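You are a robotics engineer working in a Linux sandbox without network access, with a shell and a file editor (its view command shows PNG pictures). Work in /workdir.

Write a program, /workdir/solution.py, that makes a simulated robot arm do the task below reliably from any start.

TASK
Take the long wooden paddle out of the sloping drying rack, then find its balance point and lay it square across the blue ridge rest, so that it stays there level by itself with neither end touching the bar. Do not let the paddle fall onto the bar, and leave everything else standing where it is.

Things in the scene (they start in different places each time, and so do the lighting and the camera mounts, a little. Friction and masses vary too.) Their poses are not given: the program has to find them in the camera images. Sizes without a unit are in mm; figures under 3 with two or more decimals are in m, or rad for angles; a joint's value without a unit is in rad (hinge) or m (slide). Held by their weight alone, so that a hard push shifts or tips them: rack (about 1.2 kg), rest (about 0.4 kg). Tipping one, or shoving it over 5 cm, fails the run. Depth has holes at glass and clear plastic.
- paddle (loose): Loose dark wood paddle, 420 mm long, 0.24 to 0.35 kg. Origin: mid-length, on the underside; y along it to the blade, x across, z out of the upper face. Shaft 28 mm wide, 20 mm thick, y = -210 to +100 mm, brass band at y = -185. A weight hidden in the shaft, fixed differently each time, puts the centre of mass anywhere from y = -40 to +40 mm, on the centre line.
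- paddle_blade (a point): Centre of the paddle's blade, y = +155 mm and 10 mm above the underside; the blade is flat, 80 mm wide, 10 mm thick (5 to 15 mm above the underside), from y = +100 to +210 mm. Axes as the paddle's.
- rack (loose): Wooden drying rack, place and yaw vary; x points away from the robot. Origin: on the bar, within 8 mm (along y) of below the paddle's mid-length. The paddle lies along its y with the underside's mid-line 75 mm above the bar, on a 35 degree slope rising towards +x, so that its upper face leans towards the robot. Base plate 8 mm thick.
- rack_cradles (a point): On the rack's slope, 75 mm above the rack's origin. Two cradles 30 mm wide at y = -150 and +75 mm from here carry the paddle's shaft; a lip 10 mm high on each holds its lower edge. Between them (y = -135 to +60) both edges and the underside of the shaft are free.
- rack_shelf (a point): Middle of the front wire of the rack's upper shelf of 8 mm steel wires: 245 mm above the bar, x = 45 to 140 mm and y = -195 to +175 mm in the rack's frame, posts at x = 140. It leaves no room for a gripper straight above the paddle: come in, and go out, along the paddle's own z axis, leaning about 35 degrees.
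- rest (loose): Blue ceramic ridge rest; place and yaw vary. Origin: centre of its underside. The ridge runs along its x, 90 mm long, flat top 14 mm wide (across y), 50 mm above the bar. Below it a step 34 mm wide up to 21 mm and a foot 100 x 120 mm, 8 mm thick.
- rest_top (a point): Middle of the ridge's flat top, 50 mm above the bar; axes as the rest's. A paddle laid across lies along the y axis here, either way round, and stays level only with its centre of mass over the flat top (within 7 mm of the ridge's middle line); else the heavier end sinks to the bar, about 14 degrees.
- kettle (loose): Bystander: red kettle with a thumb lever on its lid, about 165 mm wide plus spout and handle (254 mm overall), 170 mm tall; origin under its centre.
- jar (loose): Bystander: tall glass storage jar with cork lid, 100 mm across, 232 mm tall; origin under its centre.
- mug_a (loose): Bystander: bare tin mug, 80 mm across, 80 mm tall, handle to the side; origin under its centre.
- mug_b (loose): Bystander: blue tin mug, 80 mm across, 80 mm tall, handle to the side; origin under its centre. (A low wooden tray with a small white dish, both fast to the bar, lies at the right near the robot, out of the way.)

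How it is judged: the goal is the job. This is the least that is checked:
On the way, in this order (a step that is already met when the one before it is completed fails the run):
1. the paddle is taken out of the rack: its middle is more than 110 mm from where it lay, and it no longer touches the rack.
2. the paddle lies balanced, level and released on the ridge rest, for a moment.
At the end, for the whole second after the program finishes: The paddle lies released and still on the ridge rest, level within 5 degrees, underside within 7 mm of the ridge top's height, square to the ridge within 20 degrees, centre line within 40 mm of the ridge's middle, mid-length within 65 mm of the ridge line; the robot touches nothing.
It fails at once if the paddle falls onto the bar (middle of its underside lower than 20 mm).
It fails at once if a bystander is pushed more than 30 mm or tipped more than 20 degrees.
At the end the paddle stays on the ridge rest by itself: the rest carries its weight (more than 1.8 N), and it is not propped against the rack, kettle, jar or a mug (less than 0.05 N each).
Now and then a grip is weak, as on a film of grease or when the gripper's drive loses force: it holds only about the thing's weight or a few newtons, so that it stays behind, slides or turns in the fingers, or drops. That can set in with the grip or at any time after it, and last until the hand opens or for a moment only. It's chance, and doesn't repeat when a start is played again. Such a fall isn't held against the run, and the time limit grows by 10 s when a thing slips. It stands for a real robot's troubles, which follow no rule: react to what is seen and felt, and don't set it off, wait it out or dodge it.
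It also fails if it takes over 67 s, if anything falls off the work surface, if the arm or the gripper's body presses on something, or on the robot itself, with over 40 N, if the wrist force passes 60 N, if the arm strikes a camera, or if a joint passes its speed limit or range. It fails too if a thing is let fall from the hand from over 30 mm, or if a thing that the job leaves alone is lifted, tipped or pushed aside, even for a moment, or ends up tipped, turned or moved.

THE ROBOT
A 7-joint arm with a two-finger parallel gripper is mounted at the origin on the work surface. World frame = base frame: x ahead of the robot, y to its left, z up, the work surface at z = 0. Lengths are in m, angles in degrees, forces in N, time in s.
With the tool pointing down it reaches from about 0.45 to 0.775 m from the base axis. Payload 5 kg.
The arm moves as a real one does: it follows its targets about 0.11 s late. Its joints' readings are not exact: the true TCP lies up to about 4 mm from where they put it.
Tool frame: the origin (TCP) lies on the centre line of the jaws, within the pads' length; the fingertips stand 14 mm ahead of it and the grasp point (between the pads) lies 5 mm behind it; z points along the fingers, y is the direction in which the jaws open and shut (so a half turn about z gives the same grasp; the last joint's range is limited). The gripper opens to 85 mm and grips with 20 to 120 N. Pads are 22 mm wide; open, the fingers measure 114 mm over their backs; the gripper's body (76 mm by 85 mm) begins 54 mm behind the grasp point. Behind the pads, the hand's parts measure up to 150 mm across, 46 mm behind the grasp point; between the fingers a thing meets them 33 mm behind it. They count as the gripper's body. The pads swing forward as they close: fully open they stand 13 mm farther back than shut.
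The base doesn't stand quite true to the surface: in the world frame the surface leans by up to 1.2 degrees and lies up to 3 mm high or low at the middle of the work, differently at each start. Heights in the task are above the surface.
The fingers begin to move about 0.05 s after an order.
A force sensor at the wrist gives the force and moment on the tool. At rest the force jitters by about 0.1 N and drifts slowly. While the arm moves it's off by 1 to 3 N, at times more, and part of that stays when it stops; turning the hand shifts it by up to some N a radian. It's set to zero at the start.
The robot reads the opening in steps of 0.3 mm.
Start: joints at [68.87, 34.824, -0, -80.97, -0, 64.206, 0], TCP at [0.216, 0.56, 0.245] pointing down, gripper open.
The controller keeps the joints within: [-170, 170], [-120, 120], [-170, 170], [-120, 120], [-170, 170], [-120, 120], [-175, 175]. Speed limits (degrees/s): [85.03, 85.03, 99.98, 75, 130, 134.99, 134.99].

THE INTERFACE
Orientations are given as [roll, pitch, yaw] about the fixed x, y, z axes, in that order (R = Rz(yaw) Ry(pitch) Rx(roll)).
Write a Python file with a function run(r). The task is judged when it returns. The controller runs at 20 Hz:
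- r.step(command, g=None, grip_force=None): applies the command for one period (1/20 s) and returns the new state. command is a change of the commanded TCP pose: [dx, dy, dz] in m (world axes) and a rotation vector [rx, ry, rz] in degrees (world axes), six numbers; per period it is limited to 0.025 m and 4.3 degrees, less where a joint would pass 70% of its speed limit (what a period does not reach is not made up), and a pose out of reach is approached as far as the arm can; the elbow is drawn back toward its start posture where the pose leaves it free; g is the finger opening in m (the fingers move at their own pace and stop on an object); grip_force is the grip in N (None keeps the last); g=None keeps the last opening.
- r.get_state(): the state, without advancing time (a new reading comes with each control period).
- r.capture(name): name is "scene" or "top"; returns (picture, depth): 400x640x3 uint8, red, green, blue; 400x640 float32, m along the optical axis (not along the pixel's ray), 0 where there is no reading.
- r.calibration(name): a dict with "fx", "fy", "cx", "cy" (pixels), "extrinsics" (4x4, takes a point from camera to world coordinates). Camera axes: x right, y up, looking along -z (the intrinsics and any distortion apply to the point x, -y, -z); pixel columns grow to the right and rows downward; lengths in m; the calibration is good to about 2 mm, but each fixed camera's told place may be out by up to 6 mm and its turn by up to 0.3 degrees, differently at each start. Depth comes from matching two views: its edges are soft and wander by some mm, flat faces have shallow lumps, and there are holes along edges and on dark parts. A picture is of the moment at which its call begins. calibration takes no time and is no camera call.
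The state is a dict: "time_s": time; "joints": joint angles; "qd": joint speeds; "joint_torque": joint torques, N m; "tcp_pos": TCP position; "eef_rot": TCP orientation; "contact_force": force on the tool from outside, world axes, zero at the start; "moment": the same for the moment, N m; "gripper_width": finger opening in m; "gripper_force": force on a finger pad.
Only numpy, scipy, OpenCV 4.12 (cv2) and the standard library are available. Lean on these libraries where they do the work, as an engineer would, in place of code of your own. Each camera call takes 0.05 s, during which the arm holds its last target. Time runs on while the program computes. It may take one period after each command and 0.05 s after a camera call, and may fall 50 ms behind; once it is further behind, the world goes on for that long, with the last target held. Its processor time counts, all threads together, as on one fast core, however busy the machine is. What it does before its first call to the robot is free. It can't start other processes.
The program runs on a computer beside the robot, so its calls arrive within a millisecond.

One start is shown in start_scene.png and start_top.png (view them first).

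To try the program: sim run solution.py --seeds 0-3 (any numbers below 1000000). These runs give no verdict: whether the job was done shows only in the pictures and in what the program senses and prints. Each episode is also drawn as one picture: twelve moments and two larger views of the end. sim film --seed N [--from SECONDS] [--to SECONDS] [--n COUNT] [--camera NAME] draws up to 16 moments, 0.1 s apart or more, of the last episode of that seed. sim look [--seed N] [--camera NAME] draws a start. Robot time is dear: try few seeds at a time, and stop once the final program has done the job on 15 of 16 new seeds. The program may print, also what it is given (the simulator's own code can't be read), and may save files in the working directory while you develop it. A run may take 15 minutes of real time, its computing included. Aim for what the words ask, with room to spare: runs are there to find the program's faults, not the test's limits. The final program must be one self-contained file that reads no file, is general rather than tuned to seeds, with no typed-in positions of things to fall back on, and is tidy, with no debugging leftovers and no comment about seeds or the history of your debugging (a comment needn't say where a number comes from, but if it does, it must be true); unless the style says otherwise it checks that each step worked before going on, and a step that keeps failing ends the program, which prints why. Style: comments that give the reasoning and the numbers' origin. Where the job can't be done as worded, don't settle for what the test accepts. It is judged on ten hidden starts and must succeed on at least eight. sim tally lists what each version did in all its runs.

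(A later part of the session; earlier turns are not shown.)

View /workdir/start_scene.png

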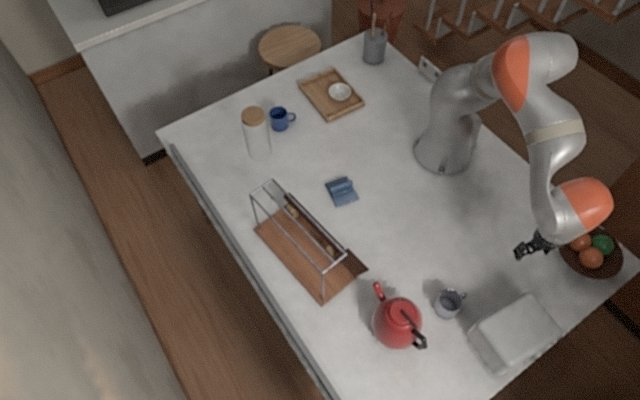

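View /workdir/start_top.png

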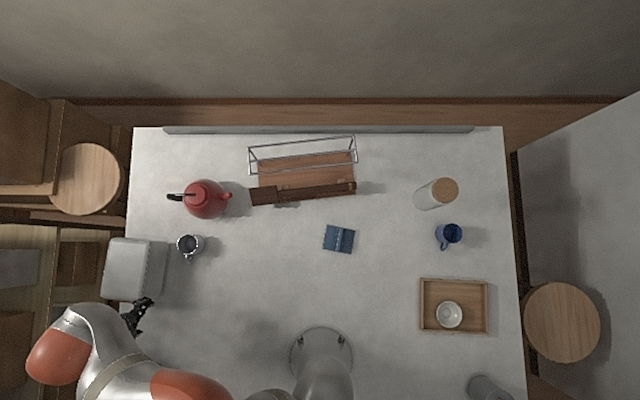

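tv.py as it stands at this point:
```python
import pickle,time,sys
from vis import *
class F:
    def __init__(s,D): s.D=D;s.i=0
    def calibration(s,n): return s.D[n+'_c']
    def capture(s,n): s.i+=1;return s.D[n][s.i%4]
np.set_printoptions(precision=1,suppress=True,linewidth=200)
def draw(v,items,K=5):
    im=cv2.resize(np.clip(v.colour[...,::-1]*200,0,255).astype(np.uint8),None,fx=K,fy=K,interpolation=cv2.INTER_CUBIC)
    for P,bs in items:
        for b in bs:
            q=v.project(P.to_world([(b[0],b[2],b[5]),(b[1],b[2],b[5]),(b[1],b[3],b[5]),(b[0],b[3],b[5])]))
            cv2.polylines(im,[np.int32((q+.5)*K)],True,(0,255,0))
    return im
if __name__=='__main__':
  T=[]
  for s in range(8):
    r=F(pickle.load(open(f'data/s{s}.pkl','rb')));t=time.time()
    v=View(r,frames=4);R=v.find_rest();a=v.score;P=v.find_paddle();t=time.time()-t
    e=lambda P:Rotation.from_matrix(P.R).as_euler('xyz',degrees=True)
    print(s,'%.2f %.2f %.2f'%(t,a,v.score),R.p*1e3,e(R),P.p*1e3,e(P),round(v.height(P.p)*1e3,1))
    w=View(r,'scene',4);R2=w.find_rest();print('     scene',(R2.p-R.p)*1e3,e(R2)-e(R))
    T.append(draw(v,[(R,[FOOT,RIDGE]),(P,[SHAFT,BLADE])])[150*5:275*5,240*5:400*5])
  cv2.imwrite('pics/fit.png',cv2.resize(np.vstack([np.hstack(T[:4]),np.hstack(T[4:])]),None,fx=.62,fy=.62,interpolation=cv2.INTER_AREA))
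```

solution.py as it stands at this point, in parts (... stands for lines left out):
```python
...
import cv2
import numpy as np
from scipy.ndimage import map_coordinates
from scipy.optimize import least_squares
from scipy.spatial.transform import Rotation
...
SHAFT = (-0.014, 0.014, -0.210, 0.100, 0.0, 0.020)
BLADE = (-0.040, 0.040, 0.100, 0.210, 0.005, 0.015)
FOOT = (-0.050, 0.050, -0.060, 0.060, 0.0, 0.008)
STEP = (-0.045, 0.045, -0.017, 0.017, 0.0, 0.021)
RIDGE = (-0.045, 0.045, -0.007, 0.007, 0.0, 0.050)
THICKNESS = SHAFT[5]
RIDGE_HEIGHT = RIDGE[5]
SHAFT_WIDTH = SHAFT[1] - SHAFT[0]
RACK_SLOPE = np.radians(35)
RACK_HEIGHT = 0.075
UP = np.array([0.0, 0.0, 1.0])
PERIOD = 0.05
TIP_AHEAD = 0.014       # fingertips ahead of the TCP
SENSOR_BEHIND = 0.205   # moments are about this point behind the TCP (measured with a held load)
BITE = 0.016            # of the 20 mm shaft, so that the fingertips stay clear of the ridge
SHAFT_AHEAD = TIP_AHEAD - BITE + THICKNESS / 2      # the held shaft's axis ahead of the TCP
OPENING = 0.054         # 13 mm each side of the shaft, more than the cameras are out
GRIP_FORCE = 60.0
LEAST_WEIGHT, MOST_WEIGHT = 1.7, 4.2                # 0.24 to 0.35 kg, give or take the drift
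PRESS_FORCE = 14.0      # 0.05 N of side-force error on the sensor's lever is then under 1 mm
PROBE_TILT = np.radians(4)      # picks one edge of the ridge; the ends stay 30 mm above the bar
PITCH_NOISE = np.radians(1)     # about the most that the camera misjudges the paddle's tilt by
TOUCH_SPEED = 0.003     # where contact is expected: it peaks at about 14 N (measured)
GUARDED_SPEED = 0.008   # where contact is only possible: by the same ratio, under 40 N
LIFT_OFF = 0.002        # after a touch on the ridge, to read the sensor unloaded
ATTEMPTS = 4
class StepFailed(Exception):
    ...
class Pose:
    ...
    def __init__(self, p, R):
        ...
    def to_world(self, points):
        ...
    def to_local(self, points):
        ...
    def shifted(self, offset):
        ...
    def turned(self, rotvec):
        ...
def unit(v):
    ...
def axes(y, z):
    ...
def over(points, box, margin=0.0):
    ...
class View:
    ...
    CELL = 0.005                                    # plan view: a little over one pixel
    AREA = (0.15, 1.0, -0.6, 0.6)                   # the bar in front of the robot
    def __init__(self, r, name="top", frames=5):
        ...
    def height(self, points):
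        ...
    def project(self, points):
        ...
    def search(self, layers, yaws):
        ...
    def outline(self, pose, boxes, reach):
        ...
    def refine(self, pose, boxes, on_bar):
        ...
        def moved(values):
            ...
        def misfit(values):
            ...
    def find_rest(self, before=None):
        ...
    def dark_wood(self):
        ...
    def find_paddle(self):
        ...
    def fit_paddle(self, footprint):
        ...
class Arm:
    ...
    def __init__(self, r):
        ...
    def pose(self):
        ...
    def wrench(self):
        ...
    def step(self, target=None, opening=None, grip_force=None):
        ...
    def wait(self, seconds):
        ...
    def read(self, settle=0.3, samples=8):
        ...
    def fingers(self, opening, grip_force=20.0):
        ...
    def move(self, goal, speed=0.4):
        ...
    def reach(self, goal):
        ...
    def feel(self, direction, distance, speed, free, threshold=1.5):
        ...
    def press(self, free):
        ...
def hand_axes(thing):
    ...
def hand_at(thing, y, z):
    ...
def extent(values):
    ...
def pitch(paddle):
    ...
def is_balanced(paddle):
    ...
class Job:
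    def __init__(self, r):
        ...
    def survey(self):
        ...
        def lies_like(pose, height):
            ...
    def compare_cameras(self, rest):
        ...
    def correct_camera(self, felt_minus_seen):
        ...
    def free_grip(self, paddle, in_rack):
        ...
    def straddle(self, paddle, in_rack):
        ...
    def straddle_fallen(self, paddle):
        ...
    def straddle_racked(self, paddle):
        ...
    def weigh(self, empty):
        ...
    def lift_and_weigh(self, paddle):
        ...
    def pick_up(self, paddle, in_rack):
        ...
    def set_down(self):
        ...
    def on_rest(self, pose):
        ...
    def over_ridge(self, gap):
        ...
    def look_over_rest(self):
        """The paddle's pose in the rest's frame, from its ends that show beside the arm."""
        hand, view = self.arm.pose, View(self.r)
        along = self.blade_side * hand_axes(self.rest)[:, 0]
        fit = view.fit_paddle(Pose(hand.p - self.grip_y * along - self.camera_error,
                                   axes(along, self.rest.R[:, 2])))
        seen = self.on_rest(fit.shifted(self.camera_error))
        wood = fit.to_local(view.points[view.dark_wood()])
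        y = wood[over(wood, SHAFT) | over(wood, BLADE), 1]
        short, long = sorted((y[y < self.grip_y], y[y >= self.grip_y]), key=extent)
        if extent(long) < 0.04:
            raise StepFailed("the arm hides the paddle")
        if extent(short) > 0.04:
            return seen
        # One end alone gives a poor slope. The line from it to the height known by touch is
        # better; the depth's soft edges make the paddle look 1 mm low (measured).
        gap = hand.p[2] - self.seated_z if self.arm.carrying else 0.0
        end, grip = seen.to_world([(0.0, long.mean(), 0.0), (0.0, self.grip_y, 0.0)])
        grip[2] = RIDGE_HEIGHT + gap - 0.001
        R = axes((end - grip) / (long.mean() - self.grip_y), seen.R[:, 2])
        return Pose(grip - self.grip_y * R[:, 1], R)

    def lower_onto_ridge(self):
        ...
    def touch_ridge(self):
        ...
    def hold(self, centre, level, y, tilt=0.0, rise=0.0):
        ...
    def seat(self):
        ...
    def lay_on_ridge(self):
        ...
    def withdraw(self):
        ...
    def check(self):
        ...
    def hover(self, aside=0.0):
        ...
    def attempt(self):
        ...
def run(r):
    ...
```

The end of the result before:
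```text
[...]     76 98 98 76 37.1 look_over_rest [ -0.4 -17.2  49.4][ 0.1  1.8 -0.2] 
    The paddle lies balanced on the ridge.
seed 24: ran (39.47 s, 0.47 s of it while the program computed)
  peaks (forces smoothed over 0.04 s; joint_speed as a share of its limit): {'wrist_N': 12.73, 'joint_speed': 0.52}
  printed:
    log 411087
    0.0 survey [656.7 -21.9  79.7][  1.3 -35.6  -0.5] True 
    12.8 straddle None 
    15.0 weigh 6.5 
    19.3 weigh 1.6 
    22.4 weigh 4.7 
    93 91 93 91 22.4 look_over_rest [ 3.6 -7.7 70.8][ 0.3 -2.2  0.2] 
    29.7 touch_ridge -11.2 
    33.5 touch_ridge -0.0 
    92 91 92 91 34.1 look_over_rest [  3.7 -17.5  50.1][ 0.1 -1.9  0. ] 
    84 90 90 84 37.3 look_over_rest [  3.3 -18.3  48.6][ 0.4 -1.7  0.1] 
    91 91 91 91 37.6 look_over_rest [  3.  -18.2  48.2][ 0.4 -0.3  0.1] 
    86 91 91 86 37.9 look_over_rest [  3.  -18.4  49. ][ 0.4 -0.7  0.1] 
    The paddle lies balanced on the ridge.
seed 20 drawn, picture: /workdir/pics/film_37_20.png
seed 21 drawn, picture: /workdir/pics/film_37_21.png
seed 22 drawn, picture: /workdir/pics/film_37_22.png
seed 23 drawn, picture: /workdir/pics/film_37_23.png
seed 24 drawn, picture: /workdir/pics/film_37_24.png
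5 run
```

```bash
cd /workdir; sed -i 's/if extent(short) > 0.04:/if extent(short) > 0.05:/; s/peaking at 0.8 rad\/s (under the controller.s cap). The paddle, ends/peaking at 0.8 rad\/s (about half the base joint'"'"'s limit). The paddle, ends/' solution.py; sed -n '1,50p;205,700p' solution.py; awk 'length>105' solution.py
```

```text
"""Take the paddle out of the drying rack and balance it across the ridge rest.

The cameras and the joint readings can together be out by more than the 7 mm that the ridge
allows, so they only bring the hand near. The wrist sensor does the fine work: the moment of the
paddle's weight gives its balance point, and the moment of a touch on each edge of the ridge gives
the ridge's middle. Both are measured from the hand, so the hand's own position error drops out.
After a slip the paddle is set down, looked for afresh and picked up from wherever it lies.
"""
import cv2
import numpy as np
from scipy.ndimage import map_coordinates
from scipy.optimize import least_squares
from scipy.spatial.transform import Rotation

cv2.setNumThreads(1)

# Shapes from the task sheet, as boxes (x0, x1, y0, y1, z0, z1) in each thing's own frame.
SHAFT = (-0.014, 0.014, -0.210, 0.100, 0.0, 0.020)
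BLADE = (-0.040, 0.040, 0.100, 0.210, 0.005, 0.015)
FOOT = (-0.050, 0.050, -0.060, 0.060, 0.0, 0.008)
STEP = (-0.045, 0.045, -0.017, 0.017, 0.0, 0.021)
RIDGE = (-0.045, 0.045, -0.007, 0.007, 0.0, 0.050)
THICKNESS = SHAFT[5]
RIDGE_HEIGHT = RIDGE[5]
SHAFT_WIDTH = SHAFT[1] - SHAFT[0]
RACK_SLOPE = np.radians(35)
RACK_HEIGHT = 0.075
UP = np.array([0.0, 0.0, 1.0])

PERIOD = 0.05
TIP_AHEAD = 0.014       # fingertips ahead of the TCP
SENSOR_BEHIND = 0.205   # moments are about this point behind the TCP (measured with a held load)
BITE = 0.016            # of the 20 mm shaft, so that the fingertips stay clear of the ridge
SHAFT_AHEAD = TIP_AHEAD - BITE + THICKNESS / 2      # the held shaft's axis ahead of the TCP
OPENING = 0.054         # 13 mm each side of the shaft, more than the cameras are out
GRIP_FORCE = 60.0
LEAST_WEIGHT, MOST_WEIGHT = 1.7, 4.2                # 0.24 to 0.35 kg, give or take the drift
PRESS_FORCE = 14.0      # 0.05 N of side-force error on the sensor's lever is then under 1 mm
PROBE_TILT = np.radians(4)      # picks one edge of the ridge; the ends stay 30 mm above the bar
PITCH_NOISE = np.radians(1)     # about the most that the camera misjudges the paddle's tilt by
TOUCH_SPEED = 0.003     # where contact is expected: it peaks at about 14 N (measured)
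GUARDED_SPEED = 0.008   # where contact is only possible: by the same ratio, under 40 N
LIFT_OFF = 0.002        # after a touch on the ridge, to read the sensor unloaded
ATTEMPTS = 4


class StepFailed(Exception):
    """A step did not have the effect that it should have had."""


            return np.concatenate([edge / 0.4] + [f / 0.003 for f in face])

        cloud = self.points[self.valid]
        for reach in (3.0, 2.0, 1.5):
            model, out, found = self.outline(pose, boxes, reach)
            if len(model) < 20:
                raise StepFailed("an outline is too faint in the picture")
            local = pose.to_local(cloud)
            # Depth is soft at the edges, so only the inner part of each upper face counts.
            faces = [] if on_bar else [
                (cloud[over(local, b, -0.008) & (abs(local[:, 2] - b[5]) < 0.015)], b[5])
                for b in boxes]
            pose = moved(least_squares(misfit, np.zeros(len(free)), loss="soft_l1",
                                       x_scale=0.01, max_nfev=20).x)
        return pose

    def find_rest(self, before=None):
        """The rest's pose. Once the paddle may cover it, it is sought only near where it was."""
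        red, _, blue = np.moveaxis(self.colour, 2, 0)
        mask = self.valid & (blue > 1.2 * red)
        if before is None:
            # The blue mug is taller than the rest; all within 12 pixels (its radius) of its rim goes.
            rim = np.uint8(mask & (self.heights > 0.065))
            mask &= (cv2.dilate(rim, np.ones((25, 25))) == 0) & (blue < 2.4 * red)
            yaws, least = range(-90, 90, 6), 0.55
        else:
            mask &= over(before.to_local(self.points), FOOT, 0.05)
            yaw = np.degrees(np.arctan2(before.R[1, 0], before.R[0, 0]))
            yaws, least = yaw + np.arange(-24, 25, 6), 0.3
        score, pose = self.search([(mask, [FOOT]), (mask & (self.heights > 0.028), [RIDGE])], yaws)
        if score < least:
            raise StepFailed("the rest is not to be seen")
        return self.refine(pose, [FOOT], on_bar=True)

    def dark_wood(self):
        """Dark brown, less red than the kettle, above the rack's plate and below its shelf."""
        red, green, blue = np.moveaxis(self.colour, 2, 0)
        return (self.valid & (green < 0.5) & (red > 1.1 * blue) & (red < 1.9 * green)
                & (self.heights > 0.010) & (self.heights < 0.2))

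    def find_paddle(self):
        score, footprint = self.search([(self.dark_wood(), [SHAFT, BLADE])], range(0, 360, 4))
        if score < 0.35:
            raise StepFailed("the paddle is not to be seen")
        return self.fit_paddle(footprint)

    def fit_paddle(self, footprint):
        """The paddle's full pose, given a level pose that is about right in plan view."""
        local = footprint.to_local(self.points[self.dark_wood()])
        local = np.vstack([local[over(local, b, -0.004)] - b[5] * UP for b in (SHAFT, BLADE)])
        if len(local) < 60:
            raise StepFailed("the paddle is not where it should be")
        # The slope of the upper faces gives the first guess of height, pitch and roll.
        a, b, c = least_squares(lambda k: local[:, :2] @ k[:2] + k[2] - local[:, 2],
                                [0.0, 0.0, np.median(local[:, 2])], loss="soft_l1", f_scale=0.003).x
        R = footprint.R @ axes(np.array([0.0, 1.0, b]), [-a, -b, 1.0])
        guess = Pose(footprint.to_world([0.0, 0.0, c + THICKNESS]) - THICKNESS * R[:, 2], R)
        return self.refine(guess, [SHAFT, BLADE], on_bar=False)


# ---------------------------------------------------------------- moving and feeling

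class Arm:
    """Keeps count of the commanded pose, and watches the grip and the force while moving."""

    def __init__(self, r):
        self.r = r
        self.state = r.get_state()
        self.target = self.pose
        self.carrying = False

    @property
    def pose(self):
        turn = Rotation.from_euler("xyz", self.state["eef_rot"], degrees=True)
        return Pose(self.state["tcp_pos"], turn.as_matrix())

    @property
    def wrench(self):
        return np.concatenate([self.state["contact_force"], self.state["moment"]])

    def step(self, target=None, opening=None, grip_force=None):
        target = target or self.target
        turn = Rotation.from_matrix(target.R @ self.target.R.T).as_rotvec(degrees=True)
        self.state = self.r.step(np.append(target.p - self.target.p, turn), opening, grip_force)
        self.target = target
        if self.carrying and self.state["gripper_width"] < THICKNESS / 2:
            self.carrying = False
            raise StepFailed("the paddle slipped out of the fingers")

    def wait(self, seconds):
        for _ in range(round(seconds / PERIOD)):
            self.step()

    def read(self, settle=0.3, samples=8):
        """The mean wrench at a standstill."""
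        self.wait(settle)
        readings = []
        for _ in range(samples):
            self.step()
            readings.append(self.wrench)
        return np.mean(readings, axis=0)

    def fingers(self, opening, grip_force=20.0):
        """Open or shut the fingers and wait until they stand."""
        self.step(opening=opening, grip_force=grip_force)
        self.wait(0.1)
        for _ in range(20):
            before = self.state["gripper_width"]
            self.step()
            if abs(self.state["gripper_width"] - before) < 0.0005:
                break

    def move(self, goal, speed=0.4):
        """A smooth free move, on an arc about the base since a chord can leave the arm's reach."""
        start = self.target
        a, b = (np.array([np.hypot(x, y), np.arctan2(y, x), z]) for x, y, z in (start.p, goal.p))
        turn = Rotation.from_matrix(goal.R @ start.R.T).as_rotvec()
        distance = np.linalg.norm(goal.p - start.p)
        angle = max(np.linalg.norm(turn), abs(b[1] - a[1]))
        # Half a cosine, peaking at 0.8 rad/s (about half the base joint's limit). The paddle, ends
        # included, is accelerated gently so as to add little to what the grip has to hold.
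        sweep, acceleration = (max(distance, angle * BLADE[3]), 0.6) if self.carrying else (distance, 1.0)
        duration = max(np.pi / 2 * max(distance / speed, angle / 0.8),
                       np.pi * np.sqrt(sweep / 2 / acceleration), 0.2)
        force = self.wrench[:3]
        for phase in np.linspace(0, np.pi, int(duration / PERIOD) + 2)[1:]:
            share = (1 - np.cos(phase)) / 2
            radius, bearing, z = a + share * (b - a)
            self.step(Pose([radius * np.cos(bearing), radius * np.sin(bearing), z],
                           start.R).turned(share * turn))
            # 10 N is well over the sensor's error in motion plus the paddle's weight.
            if np.linalg.norm(self.wrench[:3]) > np.linalg.norm(force) + 10.0:
                self.step(self.pose.shifted(0.002 * unit(self.wrench[:3] - force)))
                raise StepFailed("the hand met something on its way")

    def reach(self, goal):
        """A long move, after which whatever the controller cut short is made up."""
        for _ in range(3):
            self.move(goal)
            self.wait(0.3)
            pose = self.pose
            if np.linalg.norm(pose.p - goal.p) < 0.001 and np.allclose(pose.R, goal.R, atol=0.005):
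                return
            self.target = pose
        raise StepFailed("a pose is out of the arm's reach")

    def feel(self, direction, distance, speed, free, threshold=1.5):
        """Creep on until the force departs from the free wrench; tells whether it did."""
        # The last two periods only watch, while the lagging arm catches up.
        for advance in [speed * PERIOD] * round(distance / speed / PERIOD) + [0.0, 0.0]:
            self.step(self.target.shifted(direction * advance))
            if (free - self.wrench)[:3] @ direction > threshold:
                # Contact builds about 70 N/mm (measured), so the target's lead is taken back.
                lead = (self.target.p - self.pose.p) @ direction
                self.step(self.target.shifted(-direction * lead))
                return True
        return False

    def press(self, free):
        """Lean down on a contact with up to PRESS_FORCE and return the wrench there."""
        # A firm grip yields 0.2 mm (measured). Going on with one that yields more would only
        # turn the paddle in the fingers, so the reading is then taken at a lower force.
        lowest = self.pose.p[2] - 0.0003
        self.wait(0.1)
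        for _ in range(20):
            lacking = PRESS_FORCE - (self.wrench - free)[2]
            if lacking < 3.0 or self.pose.p[2] < lowest:
                break
            self.step(self.target.shifted(-UP * 6e-6 * lacking))
        return self.read(settle=0.1)


# ---------------------------------------------------------------- the job

def hand_axes(thing):
    """Fingers against the thing's z, jaws across its y; of the two ways, the easier on the wrist."""
    x, y, z = thing.R.T
    sign = 1.0 if y[1] > 0 else -1.0
    return np.column_stack([sign * y, sign * x, -z])


def hand_at(thing, y, z):
    """The hand's pose with its fingertips at (0, y, z) in the thing's frame."""
    return Pose(thing.to_world([0.0, y, z + TIP_AHEAD]), hand_axes(thing))


def extent(values):
    """The length that values cover, less a few strays."""
    return np.ptp(np.percentile(values, [2, 98])) if len(values) > 20 else 0.0


def pitch(paddle):
    """The paddle's tilt about the ridge, from its pose in the rest's frame."""
    return np.arcsin(paddle.R[2, 1]) * np.sign(paddle.R[1, 1])


def is_balanced(paddle):
    """Whether a pose in the rest's frame is level, square and on the ridge, with room to spare."""
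    return (abs(pitch(paddle)) < np.radians(2.5) and abs(paddle.R[0, 1]) < np.radians(10)
            and np.all(abs(paddle.p - RIDGE_HEIGHT * UP) < (0.03, 0.055, 0.006)))


class Job:
    def __init__(self, r):
        self.r = r
        self.arm = Arm(r)
        self.camera_error = None        # to be added to what the top camera sees
        self.rest = None
        self.empty = None               # the empty hand's wrench when it is square to the rest
        self.balance_y = 0.0            # best knowledge of the balance point, along the paddle
        self.grip_y = 0.0               # where along the paddle the hand holds it
        self.blade_side = 1.0           # +1 if the blade points along the hand's x
        self.seated_z = None            # the hand's height at which the paddle meets the ridge
        self.taken_from = None          # the grasp pose, while the paddle is still just above it

    def survey(self):
        """Find the rest and the paddle. Returns the paddle's pose and whether it is in the rack."""
        view = View(self.r)
        if self.rest is None:
            rest = view.find_rest()
            self.camera_error = self.compare_cameras(rest)
        else:
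            rest = view.find_rest(before=self.rest.shifted(-self.camera_error))
        self.rest = rest.shifted(self.camera_error)
        paddle = view.find_paddle()

        # The depth gives the paddle's roll to some 5 degrees; the rack and the bar tell it better.
        along = unit(paddle.R[:, 1] - view.normal * (view.normal @ paddle.R[:, 1]))
        level = Pose(paddle.p, axes(along, view.normal))
        racked = level.turned(-RACK_SLOPE * along * np.sign(along[1]))

        def lies_like(pose, height):
            return (abs(view.height(paddle.p) - height) < 0.007
                    and abs(paddle.R[:, 1] @ view.normal) < np.radians(2)
                    and paddle.R[:, 2] @ pose.R[:, 2] > np.cos(np.radians(12)))

        in_rack = lies_like(racked, RACK_HEIGHT)
        best = racked if in_rack else level if lies_like(level, 0.0) else paddle
        return best.shifted(self.camera_error), in_rack

    def compare_cameras(self, rest):
        """The cameras err independently, so a mean beats either; the nearer one counts for more."""
        try:
            gap = View(self.r, "scene", frames=3).find_rest().p - rest.p
        except StepFailed:
            return np.zeros(3)
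        return 0.4 * gap if np.linalg.norm(gap) < 0.035 else np.zeros(3)

    def correct_camera(self, felt_minus_seen):
        self.camera_error = self.camera_error + felt_minus_seen
        self.rest = self.rest.shifted(felt_minus_seen)

    def free_grip(self, paddle, in_rack):
        """The place on the shaft nearest to the balance point that has room for the fingers."""
        if in_rack:
            return min(self.balance_y, 0.035)   # a cradle may begin at 52 mm; half a pad is 11 mm
        for shift in (0.0, -0.015, 0.015, -0.03, 0.03, -0.045, -0.06, -0.075):
            y = self.balance_y + shift
            tips = self.rest.to_local(paddle.to_world(
                [(x, y, THICKNESS / 2) for x in (-0.035, -0.02, 0.02, 0.035)]))
            if not any(np.any(over(tips, b, 0.016) & (tips[:, 2] < b[5])) for b in (RIDGE, STEP)):
                return y
        raise StepFailed("the rest leaves no room for the fingers")

    def straddle(self, paddle, in_rack):
        """Bring the open fingers round the shaft, coming in along the paddle's own z."""
        self.grip_y = self.free_grip(paddle, in_rack)
        self.blade_side = np.sign(hand_axes(paddle)[:, 0] @ paddle.R[:, 1])
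        self.arm.step(opening=0.0 if in_rack else OPENING, grip_force=20.0)
        self.arm.reach(hand_at(paddle, self.grip_y, THICKNESS + 0.07))
        if in_rack:
            self.straddle_racked(paddle)
        else:
            self.straddle_fallen(paddle)

    def straddle_fallen(self, paddle):
        """The camera has been corrected by touch by now, but anything may lie beside the shaft."""
        arm, normal = self.arm, paddle.R[:, 2]
        start = hand_at(paddle, self.grip_y, THICKNESS + 0.002)
        arm.move(start, speed=0.1)
        # The pads swing forward on closing, so room for that is felt for and then given back.
        # The bite comes out 2 mm short, as a margin for the camera's remaining error in height.
        swing = 0.005
        arm.feel(-normal, BITE + swing, GUARDED_SPEED, arm.read(samples=4))
        arm.move(arm.target.shifted(swing * normal))
        if (start.p - arm.target.p) @ normal < 0.008:
            raise StepFailed("something keeps the fingers from going round the shaft")

    def straddle_racked(self, paddle):
        """Feel for the shaft's upper face and its edge, which also shows the camera's error."""
        arm, normal = self.arm, paddle.R[:, 2]
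        arm.move(hand_at(paddle, self.grip_y, THICKNESS + 0.014))
        if not arm.feel(-normal, 0.03, 0.006, arm.read(samples=4)):
            raise StepFailed("the fingertips did not find the paddle")
        top = arm.target
        arm.move(top.shifted(0.003 * normal))
        arm.fingers(OPENING)
        # Closing off centre would drag the rack by its lips. The shaft's lower edge is safe to
        # feel for, as the paddle is free to slide up the slope.
        arm.move(top.shifted(-BITE * normal))
        uphill = paddle.R[:, 0] * np.sign(paddle.R[2, 0])
        if not arm.feel(uphill, 0.028, 0.012, arm.read(samples=3), threshold=1.2):
            raise StepFailed("the lower finger did not find the shaft's edge")
        arm.move(arm.target.shifted(-uphill * ((OPENING - SHAFT_WIDTH) / 2 - 0.001)))
        self.correct_camera(arm.target.p - hand_at(paddle, self.grip_y, THICKNESS - BITE).p)

    def weigh(self, empty):
        """How far the balance point lies from the hand's axis, along the hand's x."""
        load = self.arm.read() - empty
        weight = -load[2]
        if not LEAST_WEIGHT < weight < MOST_WEIGHT:
            raise StepFailed(f"the hand carries {weight:.1f} N, which is not the paddle's weight")
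        along, _, ahead = self.arm.pose.R.T
        # The load is known to be vertical, which keeps the side forces' noise out of this.
        moment = load[3:] / weight - np.cross((SENSOR_BEHIND + SHAFT_AHEAD) * ahead, -UP)
        lever = np.cross(along, -UP)
        return moment @ lever / (lever @ lever)

    def lift_and_weigh(self, paddle):
        """Grip the paddle, lift it just clear and learn its balance point."""
        arm = self.arm
        empty = arm.read(samples=6)
        arm.fingers(0.0)
        arm.fingers(0.0, GRIP_FORCE)
        if abs(arm.state["gripper_width"] - SHAFT_WIDTH) > 0.004:
            raise StepFailed("the fingers did not close on the shaft")
        arm.carrying, self.taken_from = True, arm.target
        # Mostly straight up, which takes the shaft off the cradles' lips, and by less than the
        # bite, so that a paddle which stays behind is still between the pads.
        arm.move(arm.target.shifted(0.003 * paddle.R[:, 2] + 0.008 * UP), speed=0.04)
        balance_y = self.grip_y + self.blade_side * self.weigh(empty)
        if abs(balance_y) > 0.06:
            raise StepFailed("the paddle does not hang free")
        self.balance_y = balance_y

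    def pick_up(self, paddle, in_rack):
        """Take the paddle, gripping anew if it stays behind or hangs off its balance point."""
        arm, grasp = self.arm, self.arm.target
        for regrips_left in (3, 2, 1, 0):
            try:
                self.lift_and_weigh(paddle)
            except StepFailed as failure:
                if not (arm.carrying and regrips_left):
                    raise
                print(f"Gripping again: {failure}.")
                shift = 0.0
            else:
                shift = self.free_grip(paddle, in_rack) - self.grip_y
                if abs(shift) < 0.004 or not in_rack or not regrips_left:
                    break
            self.set_down()
            self.grip_y += shift
            grasp = grasp.shifted(shift * paddle.R[:, 1])
            arm.move(grasp)
        self.taken_from = None
        arm.move(arm.target.shifted(0.06 * (paddle.R[:, 2] if in_rack else UP)))

    def set_down(self):
        """Let go, once something is felt under the paddle: it may have sunk in the fingers."""
        arm = self.arm
        held, arm.carrying = arm.carrying, False
        if held:
            way = self.taken_from.p - arm.target.p if self.taken_from else -UP * arm.target.p[2]
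            arm.feel(unit(way), np.linalg.norm(way), GUARDED_SPEED, arm.wrench, threshold=5.0)
        self.taken_from = None
        arm.fingers(OPENING)

    def on_rest(self, pose):
        """A pose in the rest's frame."""
        return Pose(self.rest.to_local(pose.p), self.rest.R.T @ pose.R)

    def over_ridge(self, gap):
        """The hand above the ridge's middle, or farther out along it to spare the elbow's range."""
        outward = np.clip(0.43 - np.hypot(*self.rest.p[:2]), 0.0, 0.02)
        return hand_at(self.rest, 0.0, RIDGE_HEIGHT + gap).shifted(outward * self.rest.R[:, 0])

    def look_over_rest(self):
        """The paddle's pose in the rest's frame, from its ends that show beside the arm."""
        hand, view = self.arm.pose, View(self.r)
        along = self.blade_side * hand_axes(self.rest)[:, 0]
        fit = view.fit_paddle(Pose(hand.p - self.grip_y * along - self.camera_error,
                                   axes(along, self.rest.R[:, 2])))
        seen = self.on_rest(fit.shifted(self.camera_error))
        wood = fit.to_local(view.points[view.dark_wood()])
        y = wood[over(wood, SHAFT) | over(wood, BLADE), 1]
        short, long = sorted((y[y < self.grip_y], y[y >= self.grip_y]), key=extent)
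        if extent(long) < 0.04:
            raise StepFailed("the arm hides the paddle")
        if extent(short) > 0.05:
            return seen
        # One end alone gives a poor slope. The line from it to the height known by touch is
        # better; the depth's soft edges make the paddle look 1 mm low (measured).
        gap = hand.p[2] - self.seated_z if self.arm.carrying else 0.0
        end, grip = seen.to_world([(0.0, long.mean(), 0.0), (0.0, self.grip_y, 0.0)])
        grip[2] = RIDGE_HEIGHT + gap - 0.001
        R = axes((end - grip) / (long.mean() - self.grip_y), seen.R[:, 2])
        return Pose(grip - self.grip_y * R[:, 1], R)

    def lower_onto_ridge(self):
        """Bring the paddle down until it touches. Returns the wrench while it still hung free."""
        arm = self.arm
        free = arm.read(samples=6)
        if (self.empty - free)[2] < LEAST_WEIGHT:
            raise StepFailed("the paddle has sunk onto the ridge")
        if not arm.feel(-UP, 0.012, TOUCH_SPEED, free):
            raise StepFailed("the paddle did not meet the ridge")
        return free

    def touch_ridge(self):
        """Press the paddle on the ridge and lift it again. Returns the contact's y on the rest."""
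        arm = self.arm
        before = self.lower_onto_ridge()
        pressed, hand = arm.press(before), arm.pose
        arm.move(arm.target.shifted(LIFT_OFF * UP))
        after = arm.read()
        load = pressed - (before + 2 * after) / 3       # the nearer reading has drifted less
        if abs(after[2] - before[2]) > 1.0 or load[2] < 2.5:
            raise StepFailed("the paddle moved in the fingers during a touch")
        force, moment = load[:3] @ self.rest.R, load[3:] @ self.rest.R
        sensor, underside = self.rest.to_local(hand.to_world(
            [(0.0, 0.0, -SENSOR_BEHIND), (0.0, 0.0, SHAFT_AHEAD + THICKNESS / 2)]))
        # About the ridge's direction, moment = y * force_z - z * force_y.
        return sensor[1] + (moment[0] + (underside - sensor)[2] * force[1]) / force[2]

    def hold(self, centre, level, y, tilt=0.0, rise=0.0):
        """Bring a point of the hand's frame to this y on the rest, tilted from the level pose."""
        ridge_axis, across, _ = self.rest.R.T
        hand = Pose(self.arm.target.p + rise * UP, level.R).turned(tilt * ridge_axis)
        self.arm.move(hand.shifted((y - self.rest.to_local(hand.to_world(centre))[1]) * across))

    def seat(self):
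        """From above the rest: find the ridge by touch and bring the balance point down on it."""
        arm, ridge_axis = self.arm, self.rest.R[:, 0]
        centre = np.array([self.weigh(self.empty), 0.0, SHAFT_AHEAD])

        # A weak grip on the way may have let the paddle turn or sink in the fingers.
        seen = self.look_over_rest()
        if abs(pitch(seen)) > np.radians(15):
            raise StepFailed("the paddle has turned too far in the fingers")
        level = arm.target
        if abs(pitch(seen)) > PITCH_NOISE:
            level = level.turned(-pitch(seen) * ridge_axis)
        gap = seen.to_world([0.0, self.grip_y, 0.0])[2] - RIDGE_HEIGHT
        swing = centre[0] * PROBE_TILT      # how far the tilt raises the balance point

        self.hold(centre, level, 0.0, PROBE_TILT, rise=-swing)
        if arm.feel(-UP, gap - 0.004, GUARDED_SPEED, self.empty, threshold=2.0):
            self.seated_z = arm.pose.p[2]
            raise StepFailed("the paddle met the ridge too early")
        first_edge = self.touch_ridge()
        self.hold(centre, level, first_edge + RIDGE[3], -PROBE_TILT, rise=2 * swing)
        second_edge = self.touch_ridge()
        if abs(second_edge - first_edge - 2 * RIDGE[3]) > 0.007:
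            raise StepFailed("the two touches do not fit the ridge's width")
        self.correct_camera((first_edge + second_edge) / 2 * self.rest.R[:, 1])

        # Let go at a tilt the paddle would rock from edge to edge, and a touch may have turned it.
        self.hold(centre, level, 0.0, rise=-swing)
        # Tilted, the paddle met an edge of the ridge a little above where it will lie flat.
        self.seated_z = arm.target.p[2] - LIFT_OFF - RIDGE[3] * PROBE_TILT
        for _ in range(3):
            arm.wait(0.25)
            tilt = pitch(self.look_over_rest())
            if abs(tilt) < PITCH_NOISE:
                self.lower_onto_ridge()
                return
            self.hold(centre, arm.target, 0.0, -tilt, rise=centre[0] * tilt)
        raise StepFailed("the paddle keeps turning in the fingers")

    def lay_on_ridge(self):
        arm = self.arm
        # High enough to clear the ridge even if the paddle has sunk by the whole bite.
        arm.reach(self.over_ridge(THICKNESS + 0.006))
        self.seated_z = self.over_ridge(THICKNESS - BITE).p[2]
        try:
            self.seat()
        except StepFailed as failure:
            if not arm.carrying:
                raise
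            print(f"Feeling for the ridge again: {failure}.")
            arm.move(Pose(arm.target.p + 0.005 * UP, hand_axes(self.rest)), speed=0.02)
            self.seat()
        arm.wait(0.2)
        arm.carrying = False
        # The pads come off gradually, so that they give the paddle no push.
        for opening in np.linspace(arm.state["gripper_width"], SHAFT_WIDTH + 0.003, 8):
            arm.step(opening=opening, grip_force=20.0)
        self.withdraw()

    def withdraw(self):
        """Put down whatever is held and back out along the fingers."""
        self.set_down()
        self.arm.move(self.arm.target.shifted(-0.06 * self.arm.target.R[:, 2]))

    def check(self):
        """A rocking paddle passes through level too, so it must look right three times running."""
        sweep, acceleration = (max(distance, angle * BLADE[3]), 0.6) if self.carrying else (distance, 1.0)
```

```bash
cd /workdir; cat > tv3.py <<'E'
import pickle
from tv import F
from solution import *
np.set_printoptions(precision=2)
for s in range(8):
    v=View(F(pickle.load(open(f'data/s{s}.pkl','rb'))),'top',4);P=v.find_paddle();R=v.find_rest()
    l=P.to_local(v.points);c=v.colour[over(l,BLADE,-.006)&(abs(l[...,2])<.03)]
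    b=v.colour[over(R.to_local(v.points),FOOT,-.005)&v.valid];t=v.colour[v.valid&(abs(v.heights)<.004)]
    q=lambda x:np.percentile(x,[5,50,95])
    print(s,'g',q(c[:,1]),'r/b',q(c[:,0]/c[:,2]),'r/g',q(c[:,0]/c[:,1]),'rest b/r',q(b[:,2]/b[:,0]),'bar b/r',np.percentile(t[:,2]/t[:,0],99).round(2))
E
python3 tv3.py
```

```text
0 g [0.33 0.39 0.41] r/b [1.38 1.43 1.61] r/g [1.25 1.28 1.32] rest b/r [1.33 1.48 1.62] bar b/r 1.03
1 g [0.21 0.28 0.31] r/b [1.32 1.37 1.64] r/g [1.2  1.23 1.32] rest b/r [1.28 1.39 1.54] bar b/r 1.02
2 g [0.28 0.35 0.38] r/b [1.42 1.48 1.6 ] r/g [1.26 1.29 1.33] rest b/r [1.32 1.48 1.64] bar b/r 1.03
3 g [0.35 0.4  0.44] r/b [1.39 1.43 1.55] r/g [1.26 1.28 1.33] rest b/r [1.27 1.41 1.54] bar b/r 1.04
4 g [0.36 0.41 0.44] r/b [1.38 1.43 1.55] r/g [1.23 1.26 1.3 ] rest b/r [1.28 1.45 1.61] bar b/r 1.04
5 g [0.22 0.29 0.33] r/b [1.42 1.49 1.72] r/g [1.26 1.3  1.37] rest b/r [1.4  1.55 1.75] bar b/r 1.04
6 g [0.38 0.44 0.46] r/b [1.2  1.22 1.27] r/g [1.13 1.15 1.16] rest b/r [1.19 1.25 1.31] bar b/r 1.03
7 g [0.32 0.39 0.42] r/b [1.43 1.47 1.59] r/g [1.28 1.3  1.34] rest b/r [1.38 1.5  1.66] bar b/r 1.04
```

```bash
cd /workdir; python3 - <<'E'
s=open('solution.py').read()
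def rep(a,b):
    global s
    assert s.count(a)==1,a
    s=s.replace(a,b)
rep("(blue > 1.2 * red)","(blue > 1.12 * red)     # measured: bar up to 1.04, rest about 1.2 to 1.7")
rep("(green < 0.5) & (red > 1.1 * blue)","(green < 0.56) & (red > 1.08 * blue)")
rep("        sweep, acceleration = (max(distance, angle * BLADE[3]), 0.6) if self.carrying else (distance, 1.0)\n","        sweep = max(distance, angle * BLADE[3]) if self.carrying else distance\n        acceleration = 0.6 if self.carrying else 1.0\n")
rep("# Let go at a tilt the paddle would rock from edge to edge, and a touch may have turned it.","# A touch may have turned the paddle, and if let go tilted it would rock from edge to edge.")
open('solution.py','w').write(s)
E
cat > tv4.py <<'E'
import pickle,vis,solution,numpy as np
from tv import F
o=solution.View.search
def sr(s,*a):
    x=o(s,*a);print('%.2f'%x[0],end=' ');return x
solution.View.search=sr
for s in range(8):
    r=F(pickle.load(open(f'data/s{s}.pkl','rb')));a=vis.View(r,'top',4);b=solution.View(r,'top',4)
    print((a.find_paddle().p-b.find_paddle().p)*1e3,(a.find_rest().p-b.find_rest().p)*1e3,(vis.View(r,'scene',4).find_rest().p-solution.View(r,'scene',4).find_rest().p)*1e3)
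E
python3 tv4.py && sim run solution.py --seeds 100-107
```

```text
0.66 0.90 0.76 [ 0. -0.  0.] [0. 0. 0.] [0. 0. 0.]
0.72 0.89 0.78 [-0.1 -0.1 -0.1] [0. 0. 0.] [-0. -0.  0.]
0.65 0.93 0.75 [-0. -0. -0.] [0. 0. 0.] [0. 0. 0.]
0.71 0.89 0.77 [ 0.  -0.2 -0. ] [0. 0. 0.] [-0. -0. -0.]
0.75 0.90 0.82 [0. 0. 0.] [0. 0. 0.] [0. 0. 0.]
0.70 0.90 0.83 [ 0. -0.  0.] [-0.  0.  0.] [0. 0. 0.]
0.63 0.86 0.71 [-0.   0.2  0.1] [0. 0. 0.] [0. 0. 0.]
0.65 0.88 0.76 [-0.  0.  0.] [-0.  0.  0.] [0. 0. 0.]
seed 100: ran (38.2 s, 0.55 s of it while the program computed)
  peaks (forces smoothed over 0.04 s; joint_speed as a share of its limit): {'wrist_N': 10.89, 'joint_speed': 0.49}
  printed:
    The paddle lies balanced on the ridge.
seed 101: ran (37.43 s, 0.62 s of it while the program computed)
  peaks (forces smoothed over 0.04 s; joint_speed as a share of its limit): {'wrist_N': 11.77, 'joint_speed': 0.47}
  printed:
    The paddle lies balanced on the ridge.
seed 102: ran (39.67 s, 0.57 s of it while the program computed)
  peaks (forces smoothed over 0.04 s; joint_speed as a share of its limit): {'wrist_N': 11.21, 'joint_speed': 0.55}
  printed:
    The paddle lies balanced on the ridge.
seed 103: ran (38.22 s, 0.57 s of it while the program computed)
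  peaks (forces smoothed over 0.04 s; joint_speed as a share of its limit): {'wrist_N': 13.97, 'joint_speed': 0.64}
  printed:
    The paddle lies balanced on the ridge.
seed 104: ran (39.63 s, 0.53 s of it while the program computed)
  peaks (forces smoothed over 0.04 s; joint_speed as a share of its limit): {'wrist_N': 10.37, 'joint_speed': 0.55}
  printed:
    The paddle lies balanced on the ridge.
seed 105: ran (38.88 s, 0.53 s of it while the program computed)
  peaks (forces smoothed over 0.04 s; joint_speed as a share of its limit): {'wrist_N': 9.74, 'joint_speed': 0.48}
  printed:
    The paddle lies balanced on the ridge.
seed 106: ran (38.75 s, 0.5 s of it while the program computed)
  peaks (forces smoothed over 0.04 s; joint_speed as a share of its limit): {'wrist_N': 11.12, 'joint_speed': 0.52}
  printed:
    The paddle lies balanced on the ridge.
seed 107: ran (38.28 s, 0.57 s of it while the program computed)
  peaks (forces smoothed over 0.04 s; joint_speed as a share of its limit): {'wrist_N': 10.59, 'joint_speed': 0.48}
  printed:
    The paddle lies balanced on the ridge.
seed 100 drawn, picture: /workdir/pics/film_45_100.png
seed 101 drawn, picture: /workdir/pics/film_45_101.png
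seed 102 drawn, picture: /workdir/pics/film_45_102.png
seed 103 drawn, picture: /workdir/pics/film_45_103.png
seed 104 drawn, picture: /workdir/pics/film_45_104.png
seed 105 drawn, picture: /workdir/pics/film_45_105.png
seed 106 drawn, picture: /workdir/pics/film_45_106.png
seed 107 drawn, picture: /workdir/pics/film_45_107.png
8 run
```

```bash
cd /workdir; sim run solution.py --seeds 108-115 | grep -v drawn; python3 - <<'E'
import cv2,glob,numpy as np
T=[]
for s in range(100,116):
    im=cv2.imread(glob.glob(f'pics/film_*_{s}.png')[0])[730:1090,720:1120].copy()
    cv2.putText(im,str(s),(5,20),0,.7,(0,255,255),2);T.append(im)
cv2.imwrite('pics/ends.png',np.vstack([np.hstack(T[i:i+4]) for i in range(0,16,4)]))
E
```

View /workdir/pics/ends.png

```text
seed 108: ran (40.23 s, 0.47 s of it while the program computed)
  peaks (forces smoothed over 0.04 s; joint_speed as a share of its limit): {'wrist_N': 12.95, 'joint_speed': 0.49}
  printed:
    The paddle lies balanced on the ridge.
seed 109: ran (39.48 s, 0.48 s of it while the program computed)
  peaks (forces smoothed over 0.04 s; joint_speed as a share of its limit): {'wrist_N': 10.18, 'joint_speed': 0.48}
  printed:
    The paddle lies balanced on the ridge.
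seed 110: ran (39.58 s, 0.48 s of it while the program computed)
  peaks (forces smoothed over 0.04 s; joint_speed as a share of its limit): {'wrist_N': 10.71, 'joint_speed': 0.47}
  printed:
    The paddle lies balanced on the ridge.
seed 111: ran (38.99 s, 0.59 s of it while the program computed)
  peaks (forces smoothed over 0.04 s; joint_speed as a share of its limit): {'wrist_N': 13.78, 'joint_speed': 0.49}
  printed:
    The paddle lies balanced on the ridge.
seed 112: ran (40.14 s, 0.59 s of it while the program computed)
  peaks (forces smoothed over 0.04 s; joint_speed as a share of its limit): {'wrist_N': 10.86, 'joint_speed': 0.7}
  printed:
    The paddle lies balanced on the ridge.
seed 113: ran (46.48 s, 0.47 s of it while the program computed)
  peaks (forces smoothed over 0.04 s; joint_speed as a share of its limit): {'wrist_N': 10.28, 'joint_speed': 0.48}
  printed:
    The paddle lies balanced on the ridge.
seed 114: ran (43.26 s, 0.56 s of it while the program computed)
  peaks (forces smoothed over 0.04 s; joint_speed as a share of its limit): {'wrist_N': 10.24, 'joint_speed': 0.49}
  printed:
    The paddle lies balanced on the ridge.
seed 115: ran (38.84 s, 0.54 s of it while the program computed)
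  peaks (forces smoothed over 0.04 s; joint_speed as a share of its limit): {'wrist_N': 11.01, 'joint_speed': 0.5}
  printed:
    The paddle lies balanced on the ridge.
8 run
```

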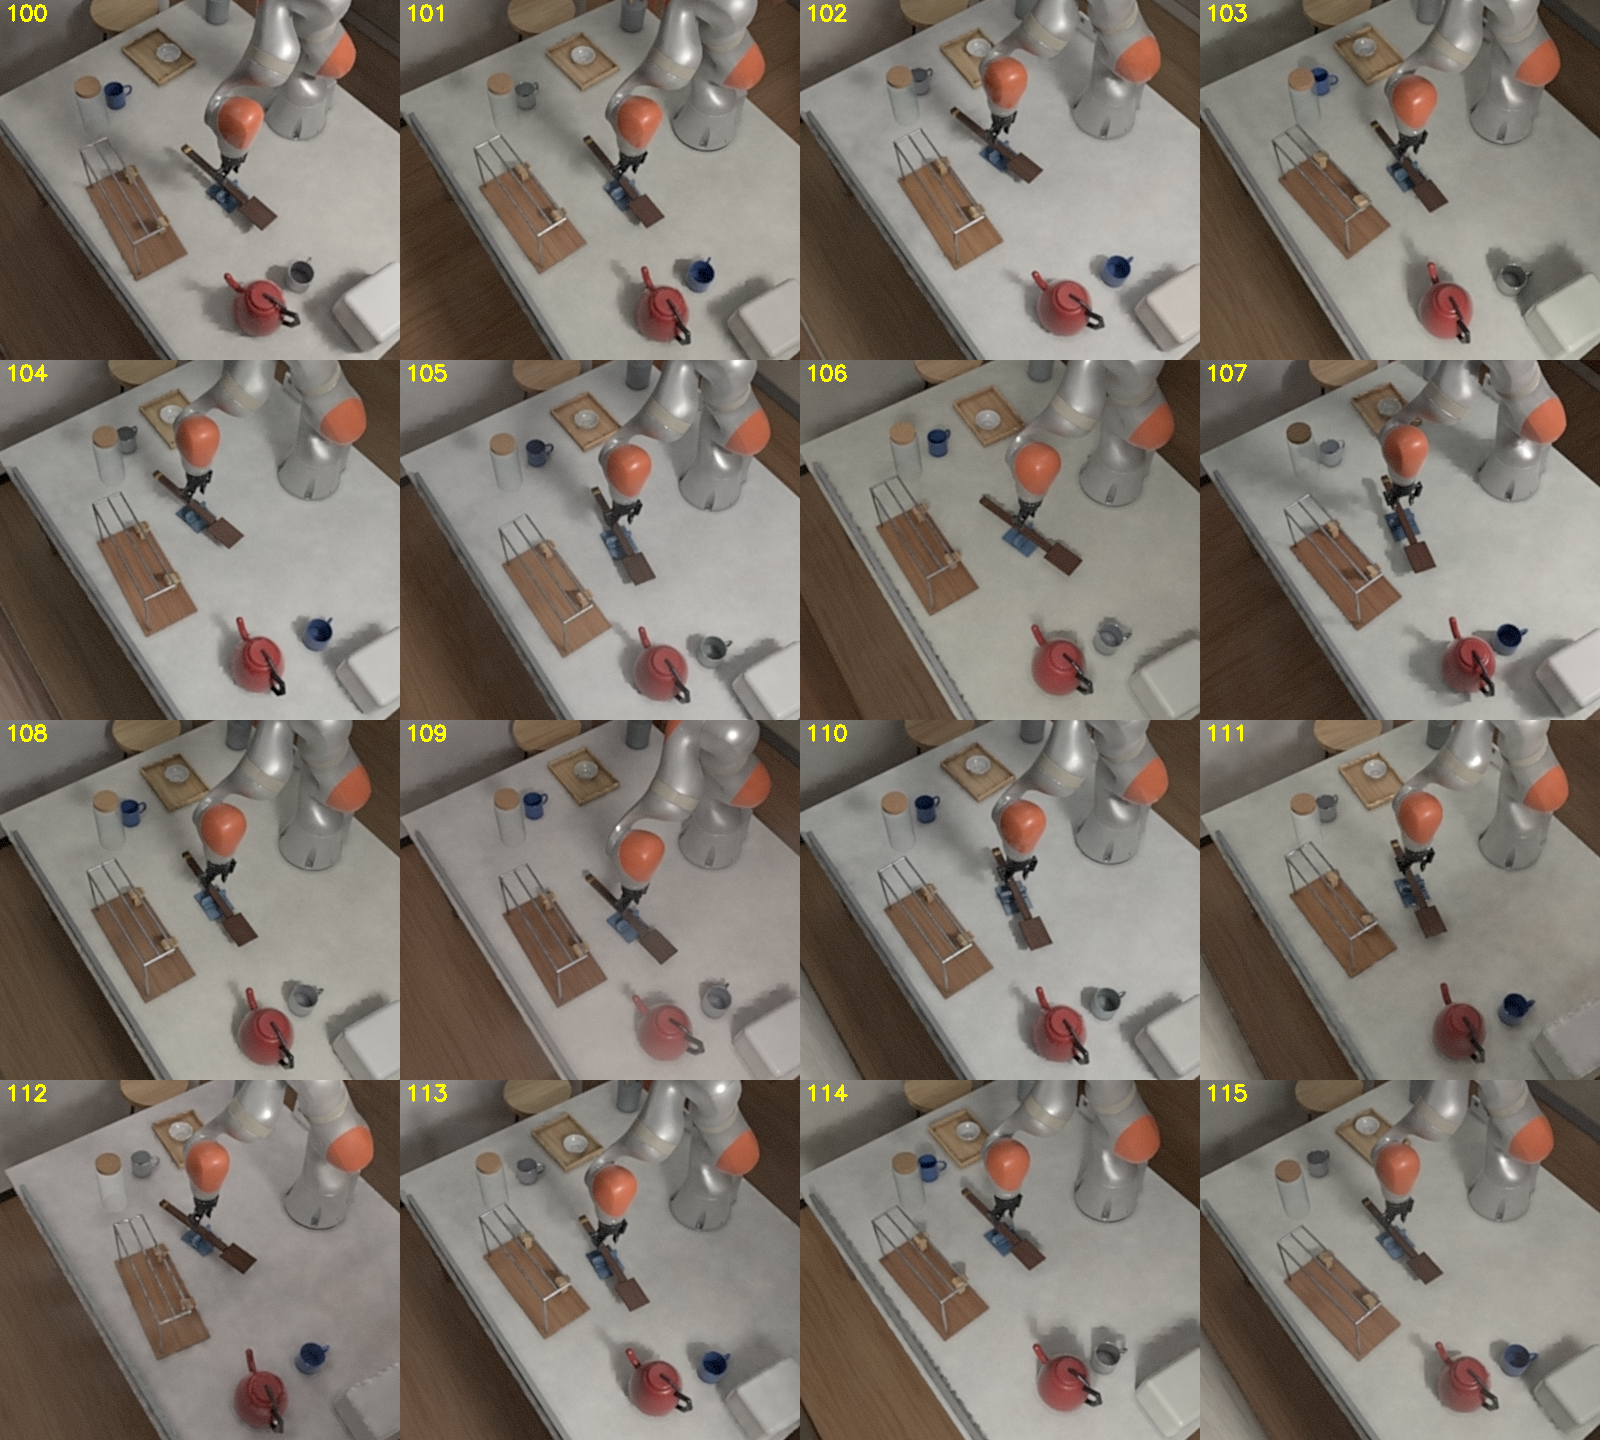

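```bash
cd /workdir; sim tally; grep -nE "seed|open\(|pickle" solution.py; python3 -m py_compile solution.py && echo ok
```

```text
version 1, cap.py: 8 runs, on seeds 0-7; peak wrist force 0 N, highest fall 0 mm, largest shift of a thing to be left alone 0 mm
version 2, exp.py: 1 runs, on seeds 0; peak wrist force 33 N, highest fall 0 mm, largest shift of a thing to be left alone 0 mm
version 3, dbg.py: 4 runs, on seeds 1-4; peak wrist force 64 N, highest fall 0 mm, largest shift of a thing to be left alone 1 mm
version 4, dbg.py: 4 runs, on seeds 3-6; peak wrist force 13 N, highest fall 0 mm, largest shift of a thing to be left alone 0 mm
version 5, inj.py: 4 runs, on seeds 0-2,7; peak wrist force 65 N, highest fall 56 mm, largest shift of a thing to be left alone 0 mm
version 6, inj.py: 2 runs, on seeds 1-2; peak wrist force 14 N, highest fall 57 mm, largest shift of a thing to be left alone 0 mm
version 7, dbg.py: 8 runs, on seeds 10-17; peak wrist force 13 N, highest fall 0 mm, largest shift of a thing to be left alone 0 mm
version 8, dbg.py: 6 runs, on seeds 16,20-24; peak wrist force 13 N, highest fall 0 mm, largest shift of a thing to be left alone 0 mm
version 9, solution.py as it stands: 16 runs, on seeds 100-115; peak wrist force 14 N, highest fall 0 mm, largest shift of a thing to be left alone 0 mm
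ok
```

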